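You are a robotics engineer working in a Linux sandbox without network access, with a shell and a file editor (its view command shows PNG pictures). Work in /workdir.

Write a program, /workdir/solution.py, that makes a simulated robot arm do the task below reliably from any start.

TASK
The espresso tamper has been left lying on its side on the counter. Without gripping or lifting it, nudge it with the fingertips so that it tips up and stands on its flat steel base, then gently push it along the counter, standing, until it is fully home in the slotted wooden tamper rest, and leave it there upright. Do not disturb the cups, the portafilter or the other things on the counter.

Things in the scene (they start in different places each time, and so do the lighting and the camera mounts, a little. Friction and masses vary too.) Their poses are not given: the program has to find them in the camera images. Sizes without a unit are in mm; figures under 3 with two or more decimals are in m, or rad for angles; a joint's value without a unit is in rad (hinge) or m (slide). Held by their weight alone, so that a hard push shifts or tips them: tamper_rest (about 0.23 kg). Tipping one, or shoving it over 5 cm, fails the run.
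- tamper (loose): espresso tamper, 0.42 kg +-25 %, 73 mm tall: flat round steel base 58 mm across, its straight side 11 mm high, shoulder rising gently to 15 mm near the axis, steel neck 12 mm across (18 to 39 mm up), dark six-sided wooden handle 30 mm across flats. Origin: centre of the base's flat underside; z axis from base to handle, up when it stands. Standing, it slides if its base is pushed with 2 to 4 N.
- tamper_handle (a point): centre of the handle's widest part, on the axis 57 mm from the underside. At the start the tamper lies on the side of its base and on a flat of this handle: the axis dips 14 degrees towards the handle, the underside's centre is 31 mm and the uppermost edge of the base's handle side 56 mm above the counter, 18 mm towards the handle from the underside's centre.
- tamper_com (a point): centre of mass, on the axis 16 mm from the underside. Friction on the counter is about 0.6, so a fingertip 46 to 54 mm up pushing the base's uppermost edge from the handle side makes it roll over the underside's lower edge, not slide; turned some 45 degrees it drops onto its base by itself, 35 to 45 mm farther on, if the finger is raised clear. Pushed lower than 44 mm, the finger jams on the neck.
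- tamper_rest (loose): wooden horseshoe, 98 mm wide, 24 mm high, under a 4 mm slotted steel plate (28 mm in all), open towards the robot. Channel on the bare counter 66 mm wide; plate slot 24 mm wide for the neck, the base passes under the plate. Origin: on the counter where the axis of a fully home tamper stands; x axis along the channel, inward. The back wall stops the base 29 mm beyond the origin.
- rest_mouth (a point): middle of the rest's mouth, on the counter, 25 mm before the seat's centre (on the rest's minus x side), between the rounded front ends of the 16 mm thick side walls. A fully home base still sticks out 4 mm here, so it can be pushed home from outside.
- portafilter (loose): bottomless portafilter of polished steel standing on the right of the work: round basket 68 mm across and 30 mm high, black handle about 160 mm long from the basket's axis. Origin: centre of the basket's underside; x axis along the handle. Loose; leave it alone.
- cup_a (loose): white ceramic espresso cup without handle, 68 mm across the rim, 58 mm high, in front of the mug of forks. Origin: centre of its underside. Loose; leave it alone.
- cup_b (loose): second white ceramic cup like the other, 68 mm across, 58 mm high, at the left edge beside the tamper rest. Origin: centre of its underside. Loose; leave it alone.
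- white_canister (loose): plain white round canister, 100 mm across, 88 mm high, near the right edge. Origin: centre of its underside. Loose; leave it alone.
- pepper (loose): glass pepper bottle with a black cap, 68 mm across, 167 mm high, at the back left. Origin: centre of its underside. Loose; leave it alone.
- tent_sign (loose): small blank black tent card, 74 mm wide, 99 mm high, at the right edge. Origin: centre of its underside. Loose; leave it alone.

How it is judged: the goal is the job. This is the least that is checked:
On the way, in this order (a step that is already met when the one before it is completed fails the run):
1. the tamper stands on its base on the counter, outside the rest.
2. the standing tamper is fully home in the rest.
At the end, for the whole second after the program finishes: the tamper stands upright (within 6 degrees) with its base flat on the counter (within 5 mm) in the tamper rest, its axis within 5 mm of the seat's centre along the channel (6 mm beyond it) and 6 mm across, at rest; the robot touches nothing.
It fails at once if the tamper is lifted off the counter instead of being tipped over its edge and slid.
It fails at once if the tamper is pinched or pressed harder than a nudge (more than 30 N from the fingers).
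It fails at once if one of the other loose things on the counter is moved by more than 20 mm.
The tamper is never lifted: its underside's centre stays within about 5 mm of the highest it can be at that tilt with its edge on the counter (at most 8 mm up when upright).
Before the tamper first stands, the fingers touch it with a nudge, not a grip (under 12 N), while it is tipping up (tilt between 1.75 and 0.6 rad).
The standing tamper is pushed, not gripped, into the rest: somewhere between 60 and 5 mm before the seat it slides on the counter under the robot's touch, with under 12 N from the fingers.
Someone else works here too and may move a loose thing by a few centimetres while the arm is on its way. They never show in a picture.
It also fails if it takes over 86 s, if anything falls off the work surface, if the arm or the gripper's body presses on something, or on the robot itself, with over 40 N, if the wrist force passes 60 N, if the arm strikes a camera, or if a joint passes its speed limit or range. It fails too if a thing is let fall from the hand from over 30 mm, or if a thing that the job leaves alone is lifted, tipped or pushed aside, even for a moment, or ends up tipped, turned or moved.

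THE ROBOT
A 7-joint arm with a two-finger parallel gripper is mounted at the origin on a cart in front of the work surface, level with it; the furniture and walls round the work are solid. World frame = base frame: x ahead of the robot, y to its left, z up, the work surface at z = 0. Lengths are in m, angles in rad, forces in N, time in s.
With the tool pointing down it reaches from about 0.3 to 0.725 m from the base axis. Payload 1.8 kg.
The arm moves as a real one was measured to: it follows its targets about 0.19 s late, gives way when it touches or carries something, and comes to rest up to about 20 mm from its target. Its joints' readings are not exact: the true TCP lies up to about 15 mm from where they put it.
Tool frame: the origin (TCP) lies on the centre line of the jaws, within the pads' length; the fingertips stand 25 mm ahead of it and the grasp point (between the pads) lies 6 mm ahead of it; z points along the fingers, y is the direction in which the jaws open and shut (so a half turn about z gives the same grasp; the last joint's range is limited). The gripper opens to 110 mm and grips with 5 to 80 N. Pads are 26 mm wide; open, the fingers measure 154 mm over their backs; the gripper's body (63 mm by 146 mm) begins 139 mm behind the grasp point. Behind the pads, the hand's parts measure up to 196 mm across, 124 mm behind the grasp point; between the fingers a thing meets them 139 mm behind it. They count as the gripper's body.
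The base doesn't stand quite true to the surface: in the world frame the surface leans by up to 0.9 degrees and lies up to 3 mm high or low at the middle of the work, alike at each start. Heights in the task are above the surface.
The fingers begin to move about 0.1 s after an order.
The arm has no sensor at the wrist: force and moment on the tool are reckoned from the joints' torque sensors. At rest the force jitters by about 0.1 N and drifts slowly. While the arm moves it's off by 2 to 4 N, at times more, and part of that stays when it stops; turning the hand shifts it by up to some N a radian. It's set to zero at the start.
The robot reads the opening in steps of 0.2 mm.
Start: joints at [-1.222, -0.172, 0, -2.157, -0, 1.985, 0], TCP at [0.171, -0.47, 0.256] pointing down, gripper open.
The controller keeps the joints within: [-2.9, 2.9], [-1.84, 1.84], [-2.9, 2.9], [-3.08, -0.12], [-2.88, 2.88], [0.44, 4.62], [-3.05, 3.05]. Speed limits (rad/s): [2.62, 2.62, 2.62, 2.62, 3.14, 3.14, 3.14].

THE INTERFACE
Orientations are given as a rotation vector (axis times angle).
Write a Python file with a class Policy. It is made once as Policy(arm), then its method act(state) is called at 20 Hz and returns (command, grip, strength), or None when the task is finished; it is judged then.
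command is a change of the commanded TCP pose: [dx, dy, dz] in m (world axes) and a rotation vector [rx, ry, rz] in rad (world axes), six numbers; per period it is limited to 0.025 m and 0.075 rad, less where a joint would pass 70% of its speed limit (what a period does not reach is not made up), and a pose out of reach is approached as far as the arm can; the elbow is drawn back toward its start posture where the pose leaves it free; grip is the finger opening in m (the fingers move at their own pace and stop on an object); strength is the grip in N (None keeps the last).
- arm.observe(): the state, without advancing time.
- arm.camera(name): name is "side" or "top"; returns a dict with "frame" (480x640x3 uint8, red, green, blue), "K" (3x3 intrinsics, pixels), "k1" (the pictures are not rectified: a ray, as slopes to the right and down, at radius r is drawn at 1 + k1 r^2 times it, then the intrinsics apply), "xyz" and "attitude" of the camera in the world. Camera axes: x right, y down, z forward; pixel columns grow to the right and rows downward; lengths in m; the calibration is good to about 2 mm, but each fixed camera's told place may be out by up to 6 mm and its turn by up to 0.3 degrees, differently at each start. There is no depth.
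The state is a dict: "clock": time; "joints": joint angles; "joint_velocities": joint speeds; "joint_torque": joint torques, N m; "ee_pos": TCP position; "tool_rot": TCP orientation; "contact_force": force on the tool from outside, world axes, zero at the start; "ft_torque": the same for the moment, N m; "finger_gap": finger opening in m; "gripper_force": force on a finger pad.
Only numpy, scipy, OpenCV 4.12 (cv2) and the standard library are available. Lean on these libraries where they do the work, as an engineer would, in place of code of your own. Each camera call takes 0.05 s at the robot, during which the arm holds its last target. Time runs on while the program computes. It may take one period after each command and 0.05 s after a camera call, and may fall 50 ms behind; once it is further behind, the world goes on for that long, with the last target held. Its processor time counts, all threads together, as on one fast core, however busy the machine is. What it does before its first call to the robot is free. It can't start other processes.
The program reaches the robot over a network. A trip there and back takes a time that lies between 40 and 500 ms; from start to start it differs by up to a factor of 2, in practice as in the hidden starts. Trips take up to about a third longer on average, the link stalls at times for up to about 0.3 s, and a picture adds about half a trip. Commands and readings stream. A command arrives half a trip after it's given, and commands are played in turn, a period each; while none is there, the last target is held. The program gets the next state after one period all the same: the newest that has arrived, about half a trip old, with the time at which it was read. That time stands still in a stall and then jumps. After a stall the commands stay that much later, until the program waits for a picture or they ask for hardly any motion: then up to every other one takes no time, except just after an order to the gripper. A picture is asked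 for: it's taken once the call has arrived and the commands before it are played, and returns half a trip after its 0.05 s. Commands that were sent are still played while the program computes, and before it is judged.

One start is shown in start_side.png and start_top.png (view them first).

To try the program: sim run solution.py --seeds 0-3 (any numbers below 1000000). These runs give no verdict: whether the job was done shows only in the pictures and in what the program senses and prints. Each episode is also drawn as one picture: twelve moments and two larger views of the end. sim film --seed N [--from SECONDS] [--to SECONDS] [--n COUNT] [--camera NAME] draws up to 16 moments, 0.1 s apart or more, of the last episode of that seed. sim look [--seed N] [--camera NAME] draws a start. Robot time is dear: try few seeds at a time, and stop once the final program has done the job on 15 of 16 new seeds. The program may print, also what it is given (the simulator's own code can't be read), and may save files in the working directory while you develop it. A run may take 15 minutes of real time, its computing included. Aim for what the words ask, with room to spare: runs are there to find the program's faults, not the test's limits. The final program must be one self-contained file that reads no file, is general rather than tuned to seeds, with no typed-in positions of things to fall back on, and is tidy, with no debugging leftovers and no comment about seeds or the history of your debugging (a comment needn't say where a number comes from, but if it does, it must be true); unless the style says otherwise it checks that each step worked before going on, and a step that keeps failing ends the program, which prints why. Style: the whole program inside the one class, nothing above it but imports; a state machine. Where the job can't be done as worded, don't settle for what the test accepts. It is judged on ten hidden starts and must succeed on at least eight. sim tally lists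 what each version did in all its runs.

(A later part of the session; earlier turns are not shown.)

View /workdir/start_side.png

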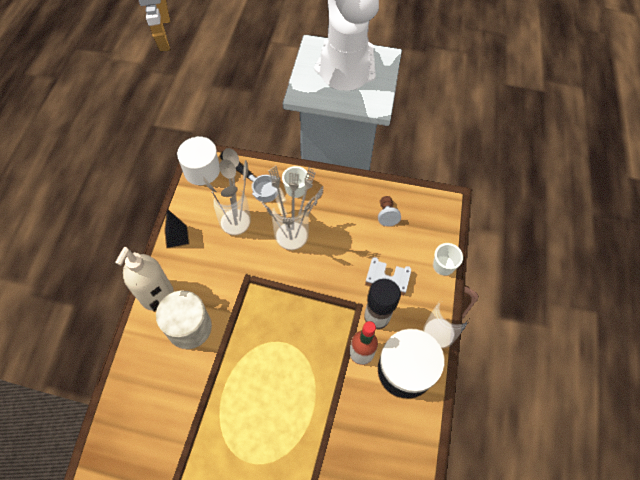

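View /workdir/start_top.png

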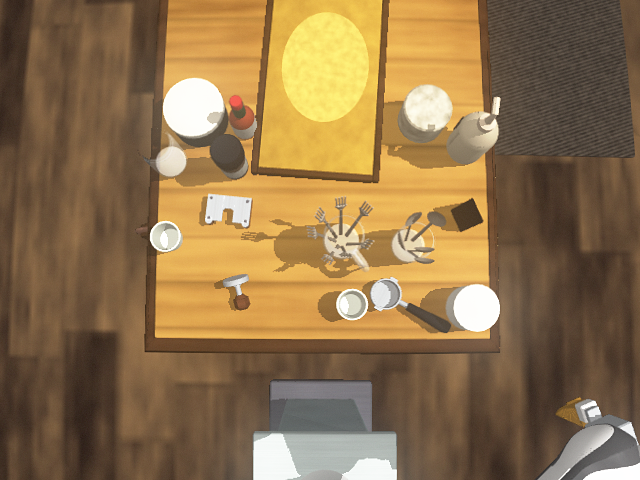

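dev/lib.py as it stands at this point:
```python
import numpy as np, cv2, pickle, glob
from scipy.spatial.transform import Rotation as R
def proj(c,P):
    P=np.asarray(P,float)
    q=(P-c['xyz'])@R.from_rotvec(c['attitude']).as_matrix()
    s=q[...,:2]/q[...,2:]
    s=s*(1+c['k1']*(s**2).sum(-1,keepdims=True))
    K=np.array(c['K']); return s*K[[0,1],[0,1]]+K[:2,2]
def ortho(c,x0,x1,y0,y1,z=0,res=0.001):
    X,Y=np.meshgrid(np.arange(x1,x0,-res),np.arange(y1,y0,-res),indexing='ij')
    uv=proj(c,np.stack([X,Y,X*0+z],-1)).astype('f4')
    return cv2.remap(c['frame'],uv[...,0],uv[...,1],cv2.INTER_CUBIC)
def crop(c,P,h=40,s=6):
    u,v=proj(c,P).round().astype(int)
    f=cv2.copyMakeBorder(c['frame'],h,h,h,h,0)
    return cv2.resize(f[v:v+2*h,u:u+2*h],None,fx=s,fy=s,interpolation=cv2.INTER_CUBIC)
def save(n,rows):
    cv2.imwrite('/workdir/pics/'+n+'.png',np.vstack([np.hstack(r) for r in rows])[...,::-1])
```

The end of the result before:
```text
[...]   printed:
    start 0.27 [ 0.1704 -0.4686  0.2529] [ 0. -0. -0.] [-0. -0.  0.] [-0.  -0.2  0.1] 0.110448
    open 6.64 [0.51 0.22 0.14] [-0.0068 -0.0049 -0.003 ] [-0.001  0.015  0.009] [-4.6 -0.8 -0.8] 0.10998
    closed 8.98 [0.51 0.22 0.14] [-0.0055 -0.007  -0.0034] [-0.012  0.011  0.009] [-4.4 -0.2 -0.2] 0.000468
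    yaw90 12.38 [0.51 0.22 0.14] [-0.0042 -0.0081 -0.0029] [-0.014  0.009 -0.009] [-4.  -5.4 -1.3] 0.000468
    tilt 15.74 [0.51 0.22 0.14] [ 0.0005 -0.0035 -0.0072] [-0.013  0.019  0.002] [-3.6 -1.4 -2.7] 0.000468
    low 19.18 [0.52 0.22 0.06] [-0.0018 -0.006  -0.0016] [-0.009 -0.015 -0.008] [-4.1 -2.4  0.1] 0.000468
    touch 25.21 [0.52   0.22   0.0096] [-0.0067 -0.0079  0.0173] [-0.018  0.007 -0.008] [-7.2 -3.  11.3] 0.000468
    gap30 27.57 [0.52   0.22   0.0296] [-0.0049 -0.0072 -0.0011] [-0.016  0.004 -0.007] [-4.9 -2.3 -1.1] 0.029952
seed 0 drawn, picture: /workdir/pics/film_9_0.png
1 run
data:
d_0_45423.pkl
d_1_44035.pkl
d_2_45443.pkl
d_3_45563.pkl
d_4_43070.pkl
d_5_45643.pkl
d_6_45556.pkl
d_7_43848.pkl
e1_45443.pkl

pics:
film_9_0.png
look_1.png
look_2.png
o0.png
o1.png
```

```bash
cd /workdir/dev; cat > v2.py <<'E'
from lib import *
log,P=pickle.load(open('../data/e1_45443.pkl','rb'))
for c in('top','side'):
  im=[]
  for p in P:
    e=p['st']['ee_pos']
    f=crop(p[c],e+[0,0,.02],55,4); im.append(f)
  save('e_'+c,[im[:4],im[4:]])
np.set_printoptions(suppress=True,linewidth=200)
for l in log[::3]:
  if l['clock']>19: print(round(l['clock'],2),(l['cmd']*1e3).round(1),(l['ee_pos']*1e3).round(1),l['contact_force'].round(1))
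E
python3 v2.py
```

View /workdir/pics/e_side.png

View /workdir/pics/e_top.png

View /workdir/pics/film_9_0.png

```text
19.27 [520. 220.  60.] [518.2 214.   58.4] [-4.1 -2.4  0.1]
19.43 [520. 220.  60.] [518.3 214.   58.4] [-4.1 -2.4  0. ]
19.57 [520. 220.  60.] [518.3 213.9  58.4] [-3.8 -2.1  0.2]
19.71 [520.  220.   58.8] [518.3 213.9  58.4] [-3.9 -2.1  0.4]
19.87 [520. 220.  57.] [518.3 213.9  58.4] [-3.9 -2.2  0.3]
20.0 [520.  220.   55.2] [518.2 213.9  58.2] [-3.8 -1.8  0.5]
20.17 [520.  220.   53.4] [517.7 213.7  57.2] [-3.7 -1.2  0.8]
20.32 [520.  220.   51.6] [517.  213.3  55.5] [-3.6 -1.7  0.5]
20.48 [520.  220.   49.8] [516.1 213.   53.6] [-2.3 -1.8  0.1]
20.62 [520. 220.  48.] [515.3 212.6  51.9] [-2.5 -1.2 -0. ]
20.77 [520.  220.   46.2] [514.6 212.3  50.4] [-3.1 -0.8  0.9]
20.92 [520.  220.   44.4] [513.9 212.   48.8] [-4.1 -1.1  0.1]
21.07 [520.  220.   42.6] [513.1 211.7  47.1] [-3.9 -1.   0.8]
21.21 [520.  220.   40.8] [512.6 211.5  45.7] [-4.2 -0.8  1.6]
21.37 [520. 220.  39.] [512.4 211.4  44. ] [-4.6 -0.5  2.1]
21.51 [520.  220.   37.2] [512.5 211.5  42.3] [-4.3  0.1  0.7]
21.67 [520.  220.   35.4] [512.6 211.6  40.4] [-3.9 -0.5 -0.5]
21.82 [520.  220.   33.6] [512.7 211.6  38.5] [-3.7 -0.2  0.5]
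21.97 [520.  220.   31.8] [512.8 211.7  36.9] [-4.6 -0.4  0.7]
22.12 [520. 220.  30.] [512.8 211.7  35. ] [-4.4 -0.8  0.7]
22.15 [520.  220.   28.2] [512.9 211.8  34.7] [-4.4 -0.8  0.7]
22.43 [520.  220.   26.4] [512.9 211.8  31.8] [-4.  -0.2  0.7]
22.57 [520.  220.   24.6] [512.9 211.8  31.1] [-4.  -0.6  0.8]
22.72 [520.  220.   22.8] [513.1 211.9  30.3] [-3.9 -1.2 -0. ]
22.87 [520. 220.  21.] [513.1 212.   28.7] [-4.1 -0.   0.7]
23.01 [520.  220.   19.2] [513.2 212.   27.5] [-5.5 -1.8  4.8]
23.18 [520.  220.   17.4] [513.3 212.1  27.5] [-5.5 -2.1  4.1]
23.32 [520.  220.   15.6] [513.3 212.   27.4] [-5.5 -1.9  4.8]
23.48 [520.  220.   13.8] [513.2 212.   27.3] [-5.6 -1.9  5.7]
23.62 [520. 220.  12.] [513.2 212.   27.3] [-6.  -2.3  6.6]
23.77 [520.  220.   10.2] [513.3 212.1  27.2] [-6.3 -2.6  7.8]
23.93 [520.  220.    9.6] [513.3 212.1  27.1] [-6.6 -2.7  8.8]
24.06 [520.  220.    9.6] [513.3 212.1  27. ] [-6.9 -2.9  9.6]
24.06 [520.  220.    9.6] [513.3 212.1  27. ] [-6.9 -2.9  9.6]
24.38 [520.  220.    9.6] [513.3 212.1  26.9] [-7.  -3.2 11. ]
24.5 [520.  220.    9.6] [513.3 212.1  26.9] [-7.1 -3.2 11. ]
24.67 [520.  220.    9.6] [513.3 212.1  26.9] [-7.1 -3.1 11.1]
24.82 [520.  220.    9.6] [513.3 212.1  26.9] [-7.1 -3.  11.2]
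25.31 [520.  220.   10.8] [513.3 212.1  26.9] [-7.2 -3.1 11.3]
25.45 [520.  220.   13.9] [513.3 212.1  26.9] [-7.2 -3.1 11.3]
25.61 [520.  220.   18.1] [513.3 212.1  26.9] [-7.1 -3.1 11.3]
25.74 [520.  220.   22.6] [513.3 212.1  27. ] [-7.4 -3.1 11.2]
25.78 [520.  220.   26.5] [513.3 212.1  27. ] [-7.6 -3.2 11.1]
26.05 [520. 220.  29.] [513.4 212.1  27.1] [-8.  -3.4 10. ]
26.2 [520.  220.   29.6] [513.5 212.2  27.2] [-8.2 -3.7  8.4]
26.36 [520.  220.   29.6] [513.6 212.2  27.4] [-8.1 -3.7  6.2]
26.49 [520.  220.   29.6] [513.6 212.2  27.4] [-8.1 -3.7  5.4]
26.66 [520.  220.   29.6] [514.7 212.5  28.1] [-5.1 -2.3 -0.4]
26.79 [520.  220.   29.6] [515.2 212.7  28.5] [-5.1 -2.6 -1.1]
26.92 [520.  220.   29.6] [515.1 212.8  28.5] [-5.2 -2.8 -1.1]
26.92 [520.  220.   29.6] [515.1 212.8  28.5] [-5.2 -2.8 -1.1]
27.62 [521.2 220.   29.6] [515.1 212.8  28.5] [-4.9 -2.3 -1.2]
27.77 [523.  220.   29.6] [515.1 212.8  28.5] [-5.  -2.4 -1.2]
27.93 [524.8 220.   29.6] [515.5 212.7  28.7] [-5.6 -1.9 -1.2]
28.07 [526.6 220.   29.6] [516.9 212.6  29.5] [-5.7 -1.8 -0.9]
28.22 [528.4 220.   29.6] [518.6 212.7  30.3] [-6.1 -1.6 -1.4]
28.37 [530.2 220.   29.6] [520.5 212.8  30.5] [-5.3 -1.6 -0.3]
28.42 [532.  220.   29.6] [521.2 212.9  30.5] [-5.2 -1.4 -0.6]
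28.68 [533.8 220.   29.6] [524.5 213.3  30.1] [-4.3 -0.8 -0.7]
28.82 [535.6 220.   29.6] [525.4 213.4  29.8] [-5.  -0.2 -0.6]
28.98 [537.4 220.   29.6] [526.3 213.6  29.8] [-5.2 -0.9 -0.3]
29.12 [538.  220.   29.6] [528.2 213.8  29.9] [-5.5 -1.6  0.1]
29.27 [538.  220.   29.6] [530.3 214.   29.9] [-5.2 -1.5 -1.1]
29.41 [538.  220.   29.6] [532.1 214.2  29.8] [-5.4 -1.7 -1.3]
29.57 [538.  220.   29.6] [534.1 214.4  29.6] [-6.2 -1.2 -0.9]
29.73 [538.  220.   29.6] [534.6 214.6  29.3] [-5.4 -1.4 -1.3]
29.85 [536.2 220.   29.6] [534.6 214.6  29.2] [-5.5 -1.2 -1.2]
30.02 [534.4 220.   29.6] [534.7 214.6  29.2] [-5.6 -1.1 -1.1]
30.15 [532.6 220.   29.6] [534.7 214.6  29.2] [-5.6 -1.2 -1. ]
30.15 [530.8 220.   29.6] [534.7 214.6  29.2] [-5.6 -1.2 -1. ]
30.48 [529.  220.   29.6] [534.7 214.6  29.2] [-5.4 -1.2 -1.1]
30.62 [527.2 220.   29.6] [534.7 214.6  29.2] [-5.4 -1.3 -1. ]
30.77 [525.4 220.   29.6] [534.5 214.9  29.2] [-5.2 -1.2 -0.5]
30.93 [523.6 220.   29.6] [533.4 215.2  28.6] [-4.9 -1.7  0.5]
31.05 [521.8 220.   29.6] [532.4 215.3  28. ] [-3.4 -2.4  0.9]
31.21 [520.  220.   29.6] [532.4 215.3  28. ] [-3.2 -2.4  1.3]
31.38 [520.  220.   29.6] [532.3 215.3  27.9] [-2.5 -2.5  1.6]
31.52 [520.  220.   29.6] [532.  215.4  27.9] [-2.4 -2.1  2. ]
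31.67 [520.  220.   29.6] [530.7 215.7  27.9] [-2.2 -2.2  2. ]
31.82 [520.  220.   29.6] [529.6 215.9  27.9] [-2.2 -2.   2. ]
31.82 [520.  220.6  29.6] [529.6 215.9  27.9] [-2.2 -2.   2. ]
32.12 [520.  222.4  29.6] [529.2 215.9  27.9] [-1.6 -1.9  1.7]
32.26 [520.  224.2  29.6] [529.2 216.   27.9] [-1.7 -2.3  1.8]
32.42 [520.  226.   29.6] [529.  216.3  27.8] [-2.  -2.6  2.1]
32.58 [520.  227.8  29.6] [528.7 217.   27.8] [-2.5 -4.   1.8]
32.73 [520.  229.6  29.6] [528.2 218.2  27.8] [-2.8 -4.   2.7]
32.88 [520.  231.4  29.6] [527.6 219.6  27.8] [-4.6 -4.3  2.9]
33.02 [520.  233.2  29.6] [527.1 220.9  27.8] [-4.2 -3.8  3. ]
33.17 [520.  235.   29.6] [526.5 222.2  27.8] [-3.4 -4.   3.2]
33.33 [520.  236.8  29.6] [526.  223.5  27.8] [-2.6 -3.7  2.7]
33.48 [520.  238.   29.6] [525.4 224.8  27.8] [-3.1 -3.6  2.5]
33.61 [520.  238.   29.6] [524.9 226.   27.8] [-3.  -4.1  1.9]
33.77 [520.  238.   29.6] [524.3 227.4  27.8] [-3.2 -3.5  1.8]
33.92 [520.  238.   29.6] [524.1 227.7  27.8] [-3.3 -4.2  2.5]
34.08 [520.  238.   29.6] [524.1 227.7  27.8] [-3.2 -4.1  2.4]
34.21 [520.  236.8  29.6] [524.1 227.7  27.8] [-3.2 -4.1  2.4]
34.37 [520.  235.   29.6] [524.1 227.7  27.8] [-3.  -4.2  2.4]
34.39 [520.  233.2  29.6] [524.1 227.7  27.8] [-3.1 -4.2  2.3]
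34.67 [520.  231.4  29.6] [524.2 227.7  27.8] [-3.2 -3.8  2.6]
34.81 [520.  229.6  29.6] [524.2 227.6  27.8] [-3.3 -3.6  2.6]
34.98 [520.  227.8  29.6] [524.2 227.5  27.8] [-3.4 -3.   2.4]
35.12 [520.  226.   29.6] [524.3 227.5  27.8] [-3.5 -2.4  2. ]
35.27 [520.  224.2  29.6] [524.3 227.4  27.8] [-4.  -2.1  2. ]
35.42 [520.  222.4  29.6] [524.3 227.3  27.8] [-4.3 -2.   1.8]
35.58 [520.  220.6  29.6] [524.4 227.1  27.8] [-4.8 -1.7  1.9]
35.73 [520.  220.   29.6] [524.4 226.9  27.8] [-4.6 -0.8  1.8]
35.88 [520.  220.   29.6] [524.5 226.1  27.8] [-5.5 -0.8  1.9]
36.02 [520.  220.   29.6] [524.7 224.6  27.8] [-4.9 -0.1  3.3]
36.17 [520.  220.   29.6] [524.8 223.5  27.9] [-3.8  0.4  3.2]
36.33 [520.  220.   29.6] [524.8 223.4  27.9] [-3.7  0.7  2.7]
36.48 [520.  220.   31.4] [524.8 223.4  27.9] [-3.7  0.7  2.6]
36.6 [520.  220.   33.2] [524.8 223.5  27.9] [-3.9  0.7  2.5]
36.77 [520. 220.  35.] [524.8 222.9  28. ] [-4.3 -0.   1.3]
36.92 [520.  220.   36.8] [524.9 221.8  28.2] [-3.3 -0.   0.8]
37.08 [520.  220.   38.6] [525.  220.8  28.5] [-3.8 -0.3 -0.6]
37.22 [520.  220.   40.4] [525.3 220.7  29.5] [-4.  -1.5  0. ]
37.36 [520.  220.   42.2] [526.  220.9  31.1] [-4.1 -2.3 -0.9]
37.52 [520. 220.  44.] [526.2 221.   33.2] [-3.9 -2.2 -0.7]
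37.67 [520.  220.   45.8] [526.2 221.   35.1] [-4.6 -2.8 -1. ]
37.83 [520.  220.   47.6] [526.1 220.9  36.9] [-4.4 -1.9 -1.1]
37.97 [520.  220.   47.6] [526.  220.9  38.6] [-4.5 -1.4 -2.1]
38.12 [520.  220.   47.6] [525.9 220.8  40.4] [-4.4 -2.3 -2.1]
38.27 [520.  220.   47.6] [526.  220.8  41.2] [-3.4 -2.7 -1.9]
38.42 [520.  220.   47.6] [525.9 220.8  41.3] [-3.2 -2.5 -1.7]
38.58 [520. 220.  47.] [525.9 220.8  41.3] [-3.2 -2.5 -1.8]
38.72 [520.  220.   45.2] [525.9 220.8  41.3] [-3.3 -2.4 -1.8]
38.81 [520.  220.   43.4] [525.8 220.8  41.2] [-3.3 -2.5 -1.8]
39.02 [520.  220.   41.6] [524.8 220.3  40.4] [-3.  -1.3 -0.9]
39.17 [520.  220.   39.8] [523.9 220.   39.8] [-3.6  0.  -0.5]
39.33 [520. 220.  38.] [523.  219.6  39.1] [-3.7 -0.5 -0.4]
39.45 [520.  220.   36.2] [522.2 219.2  38.5] [-3.3 -0.8  0.2]
39.62 [520.  220.   34.4] [521.  218.7  37.6] [-3.2  0.2  0.9]
39.77 [520.  220.   32.6] [520.  218.3  36.8] [-3.4 -0.2  1.1]
39.91 [520.  220.   30.8] [519.  217.9  36.1] [-3.4  0.2  1.1]
40.08 [520.  220.   29.6] [518.  217.4  35.2] [-3.6 -0.1 -0.4]
40.23 [520.  220.   29.6] [517.4 217.1  33.9] [-3.  -0.9  0.6]
40.37 [520.  220.   29.6] [517.7 216.7  33.3] [-3.5 -0.5  0.6]
40.52 [520.  220.   29.6] [517.3 216.5  32.3] [-3.9 -0.3  1.4]
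40.67 [520.  220.   29.6] [517.4 216.4  32.2] [-3.8  0.2  1.5]
```

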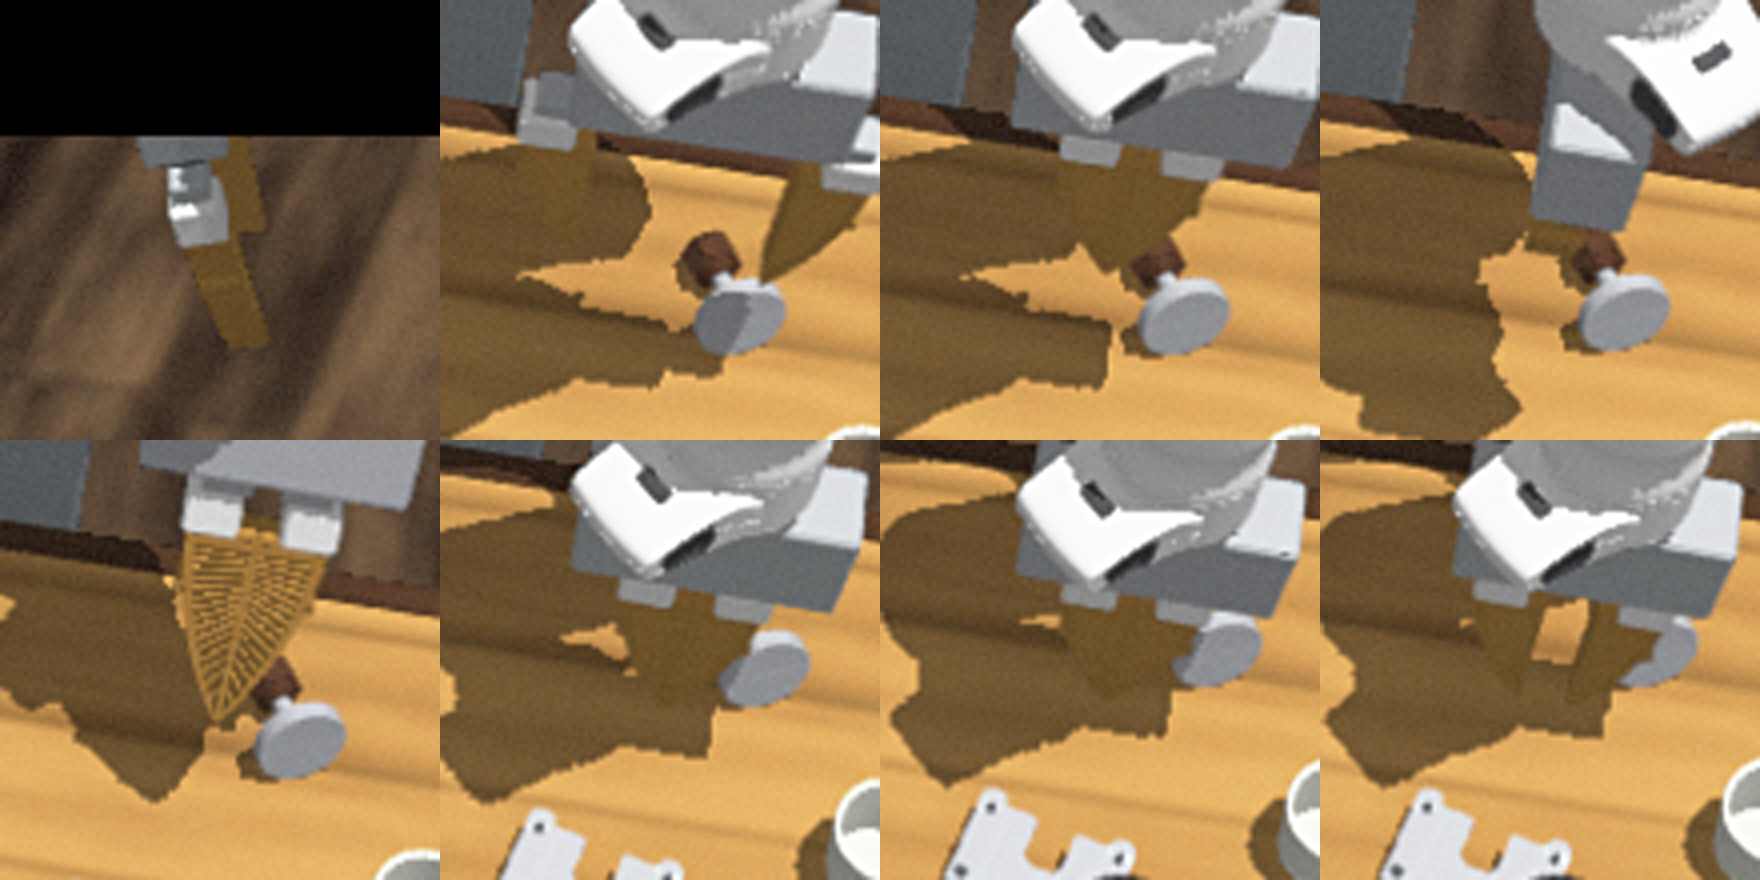

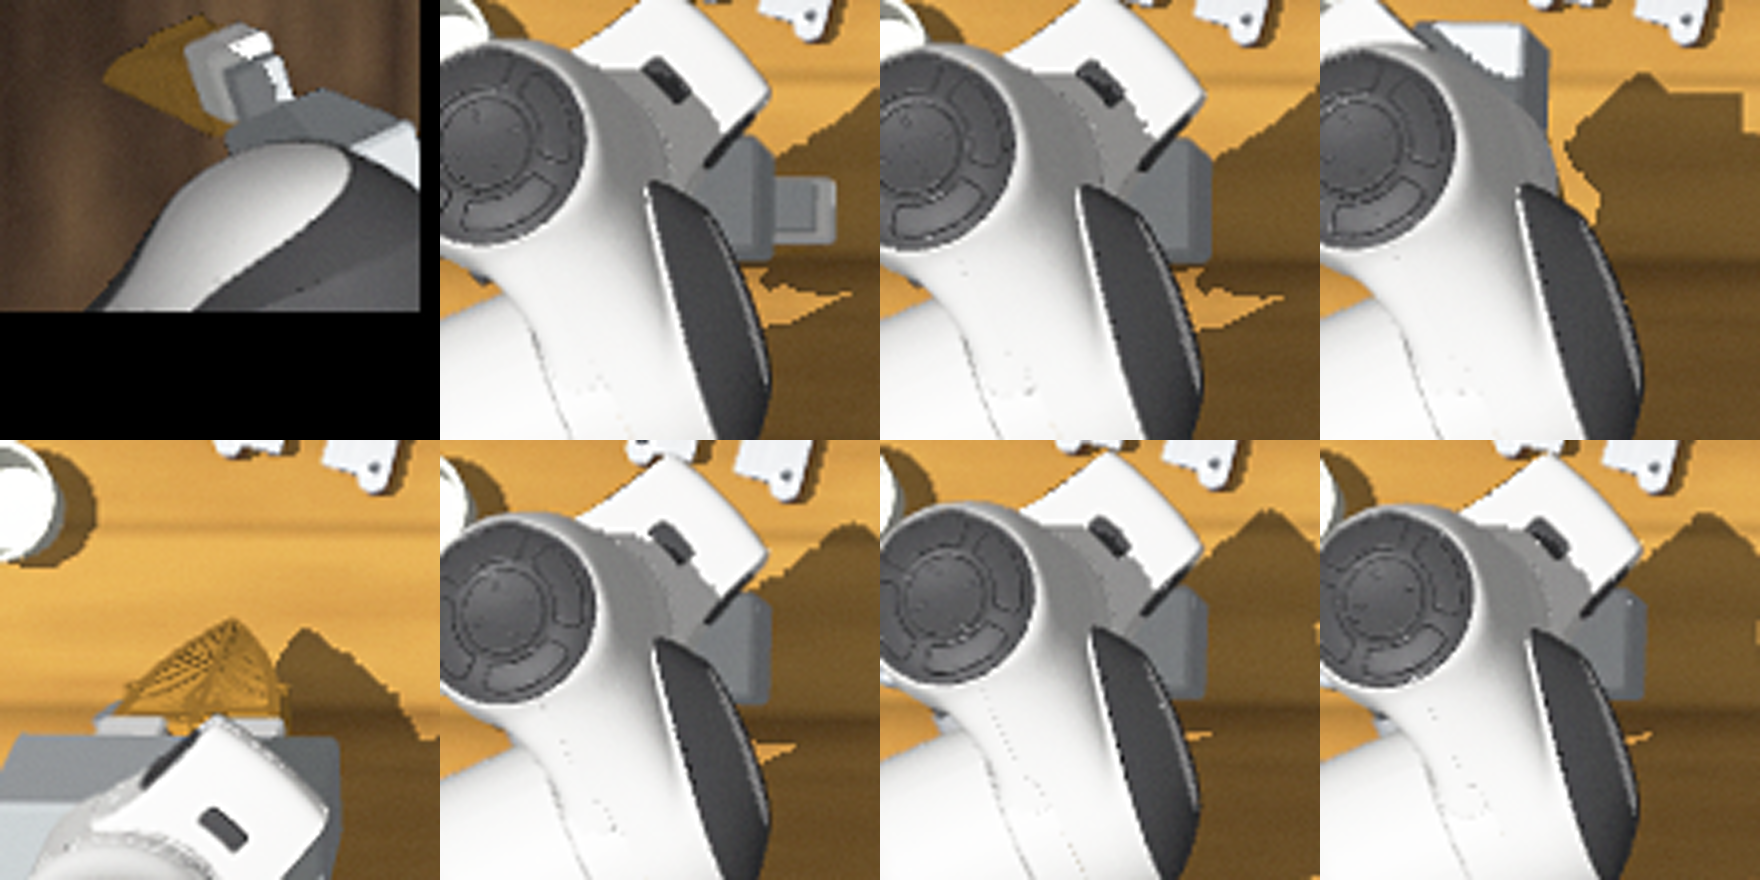

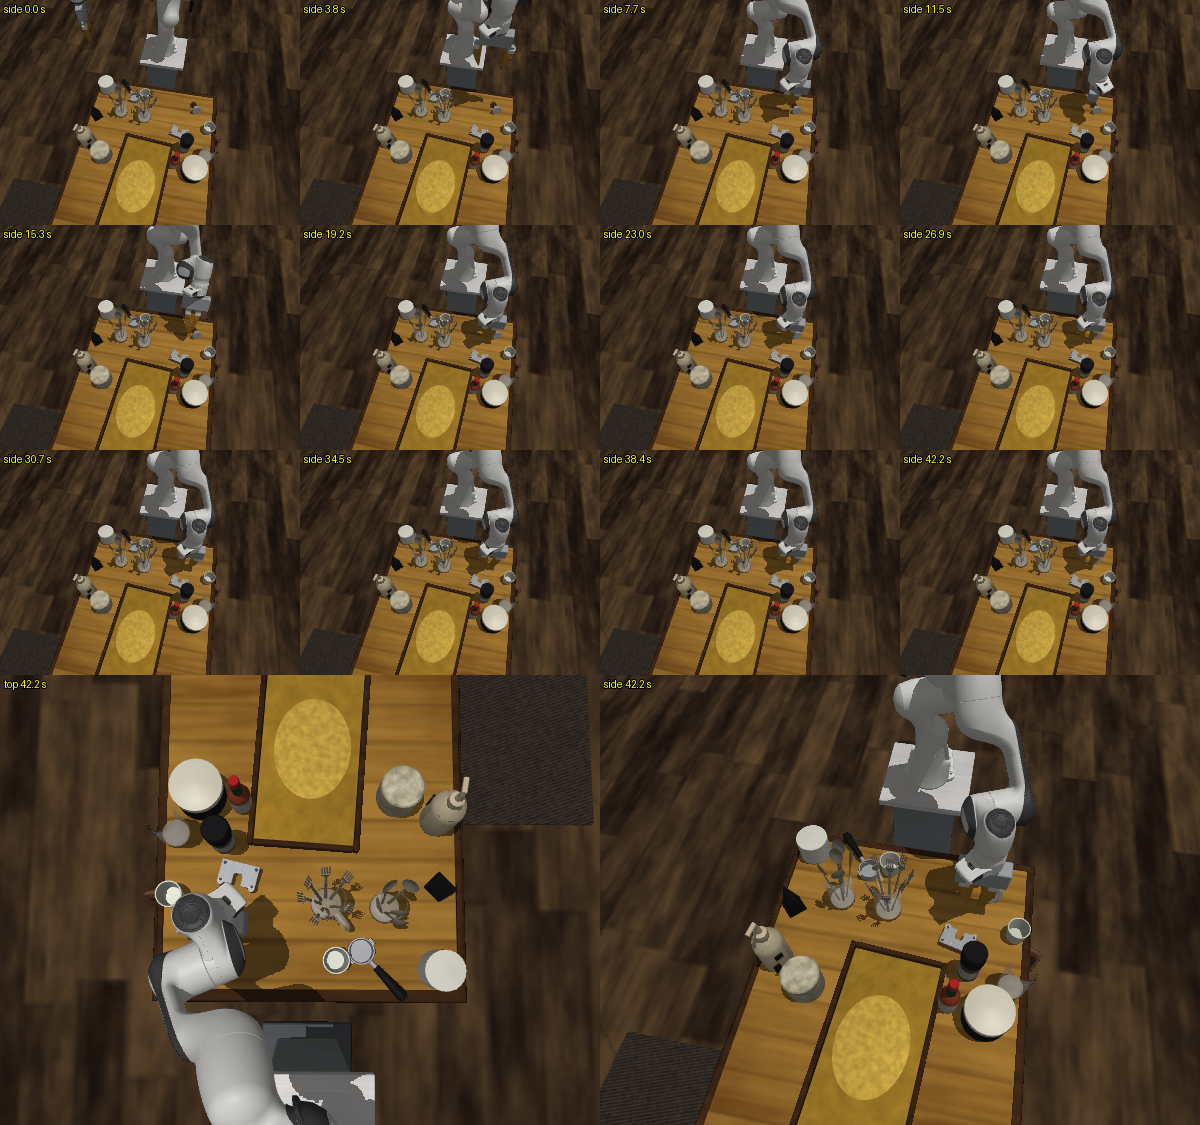

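```bash
cd /workdir/dev; cat >> lib.py <<'E'
DH=[(0,.333,0),(0,0,-np.pi/2),(0,.316,np.pi/2),(.0825,0,np.pi/2),(-.0825,.384,-np.pi/2),(0,0,np.pi/2),(.088,0,np.pi/2)]
def fk(q,L=0.107,all=False):
    T=np.eye(4);Ts=[]
    for (a,d,al),t in zip(DH,q):
        ca,sa,c,s=np.cos(al),np.sin(al),np.cos(t),np.sin(t)
        T=T@np.array([[c,-s,0,a],[s*ca,c*ca,-sa,-d*sa],[s*sa,c*sa,ca,d*ca],[0,0,0,1]]);Ts.append(T)
    E=np.eye(4);E[2,3]=L
    return (T@E,Ts) if all else T@E
E
cat > v3.py <<'E'
from lib import *
np.set_printoptions(suppress=True,linewidth=200,precision=4)
log,P=pickle.load(open('../data/e1_45443.pkl','rb'))
for p in P:
  st=p['st'];T=fk(st['joints']); print(st['joints'],T[:3,:3].T@(st['ee_pos']-T[:3,3]),R.from_matrix(T[:3,:3].T@R.from_rotvec(st['tool_rot']).as_matrix()).as_rotvec())
im=[]
for p,c in [(P[i],'side') for i in (0,1,2,3,4,6,7)]+[(P[4],'top')]:
    f=p[c]['frame'].astype('f4')+1
    g=np.clip((f[...,2]/f[...,0]-.15)/.4*255,0,255).astype('u1')
    im.append(crop(dict(p[c],frame=np.dstack([g]*3)),p['st']['ee_pos']+[0,0,.02],55,4))
save('e_side',[im[:4],im[4:]])
E
python3 v3.py
```

View /workdir/pics/e_side.png

```text
[-1.222  -0.1675  0.     -2.159  -0.      1.9847  0.    ] [-0.     -0.      0.2163] [ 0. -0. -0.]
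[ 0.1791  0.1024  0.2265 -2.1521 -0.0236  2.2377  0.41  ] [-0.     -0.      0.2163] [ 0. -0.  0.]
[ 0.2902  0.1024  0.1144 -2.1507 -0.0236  2.2377  0.41  ] [-0.     -0.      0.2163] [ 0. -0.  0.]
[ 0.3199  0.1024  0.0825 -2.1491 -0.0226  2.2377 -1.1448] [ 0.     -0.      0.2163] [ 0.  0. -0.]
[ 0.1613 -0.0924  0.253  -2.5778 -0.6967  2.8661  1.052 ] [-0.     -0.      0.2163] [ 0. -0.  0.]
[ 0.3062  0.2482  0.0916 -2.1872 -0.0574  2.4437  0.4464] [-0.     -0.      0.2163] [ 0. -0.  0.]
[ 0.3747  0.3104  0.0221 -2.1864 -0.0335  2.4829  0.4302] [-0.     -0.      0.2163] [ 0. -0.  0.]
[ 0.3788  0.3097  0.018  -2.1834 -0.031   2.4829  0.428 ] [-0.     -0.      0.2163] [ 0. -0.  0.]
```

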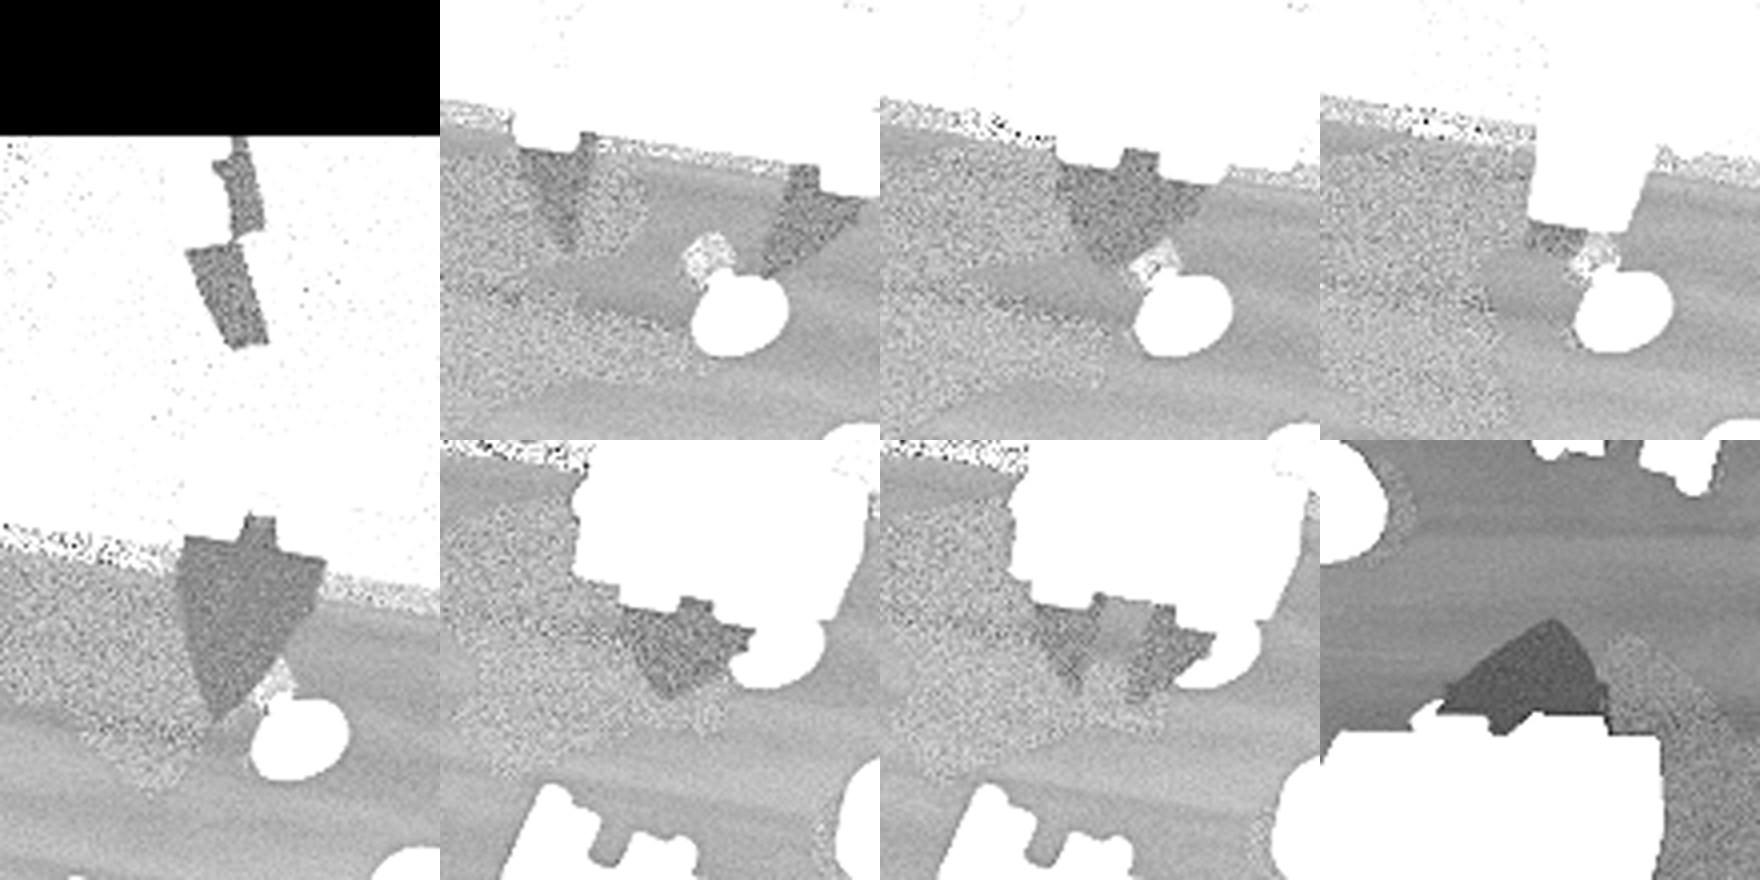

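```bash
cd /workdir/dev; cat >> lib.py <<'E'
def jac(q):
    T,Ts=fk(q,.3233,True)
    return np.array([np.r_[np.cross(t[:3,2],T[:3,3]-t[:3,3]),t[:3,2]] for t in Ts]).T,T
E
cat > id1.py <<'E'
from lib import *
from scipy.optimize import least_squares
np.set_printoptions(suppress=True,linewidth=200,precision=4)
log,P=pickle.load(open('../data/e1_45443.pkl','rb'))
t=np.array([l['clock'] for l in log]);q=np.array([l['joints'] for l in log]);qd=np.array([l['joint_velocities'] for l in log])
# commanded joints: pose from the command, elbow from the measured joint 3
qc=[]
for l in log:
    x=l['joints'].copy(); I=[0,1,3,4,5,6]
    for k in range(5):
        J,T=jac(x); e=np.r_[l['cmd']+[.0006,-.0014,.003]-T[:3,3],(R.from_rotvec(l['cr'])*R.from_matrix(T[:3,:3]).inv()).as_rotvec()]
        x[I]+=np.linalg.solve(J[:,I],e)
    qc.append(x)
qc=np.array(qc)
W,H=1800,150
im=np.full((H*7,W,3),255,'u1')
for j in range(7):
    for y,col in((np.roll(qc,7,0)[:,j]-q[:,j],(255,0,0)),(np.clip(qd[:,j]*.5,-.02,.02),(0,0,255)),(0*t,(0,0,0))):
        cv2.polylines(im,[np.c_[np.arange(len(t))*W/len(t),H*j+H/2-np.clip(y,-.025,.025)*3000].astype('i4')],False,col)
save('p',[[im]])
E
python3 id1.py
```

View /workdir/pics/p.png

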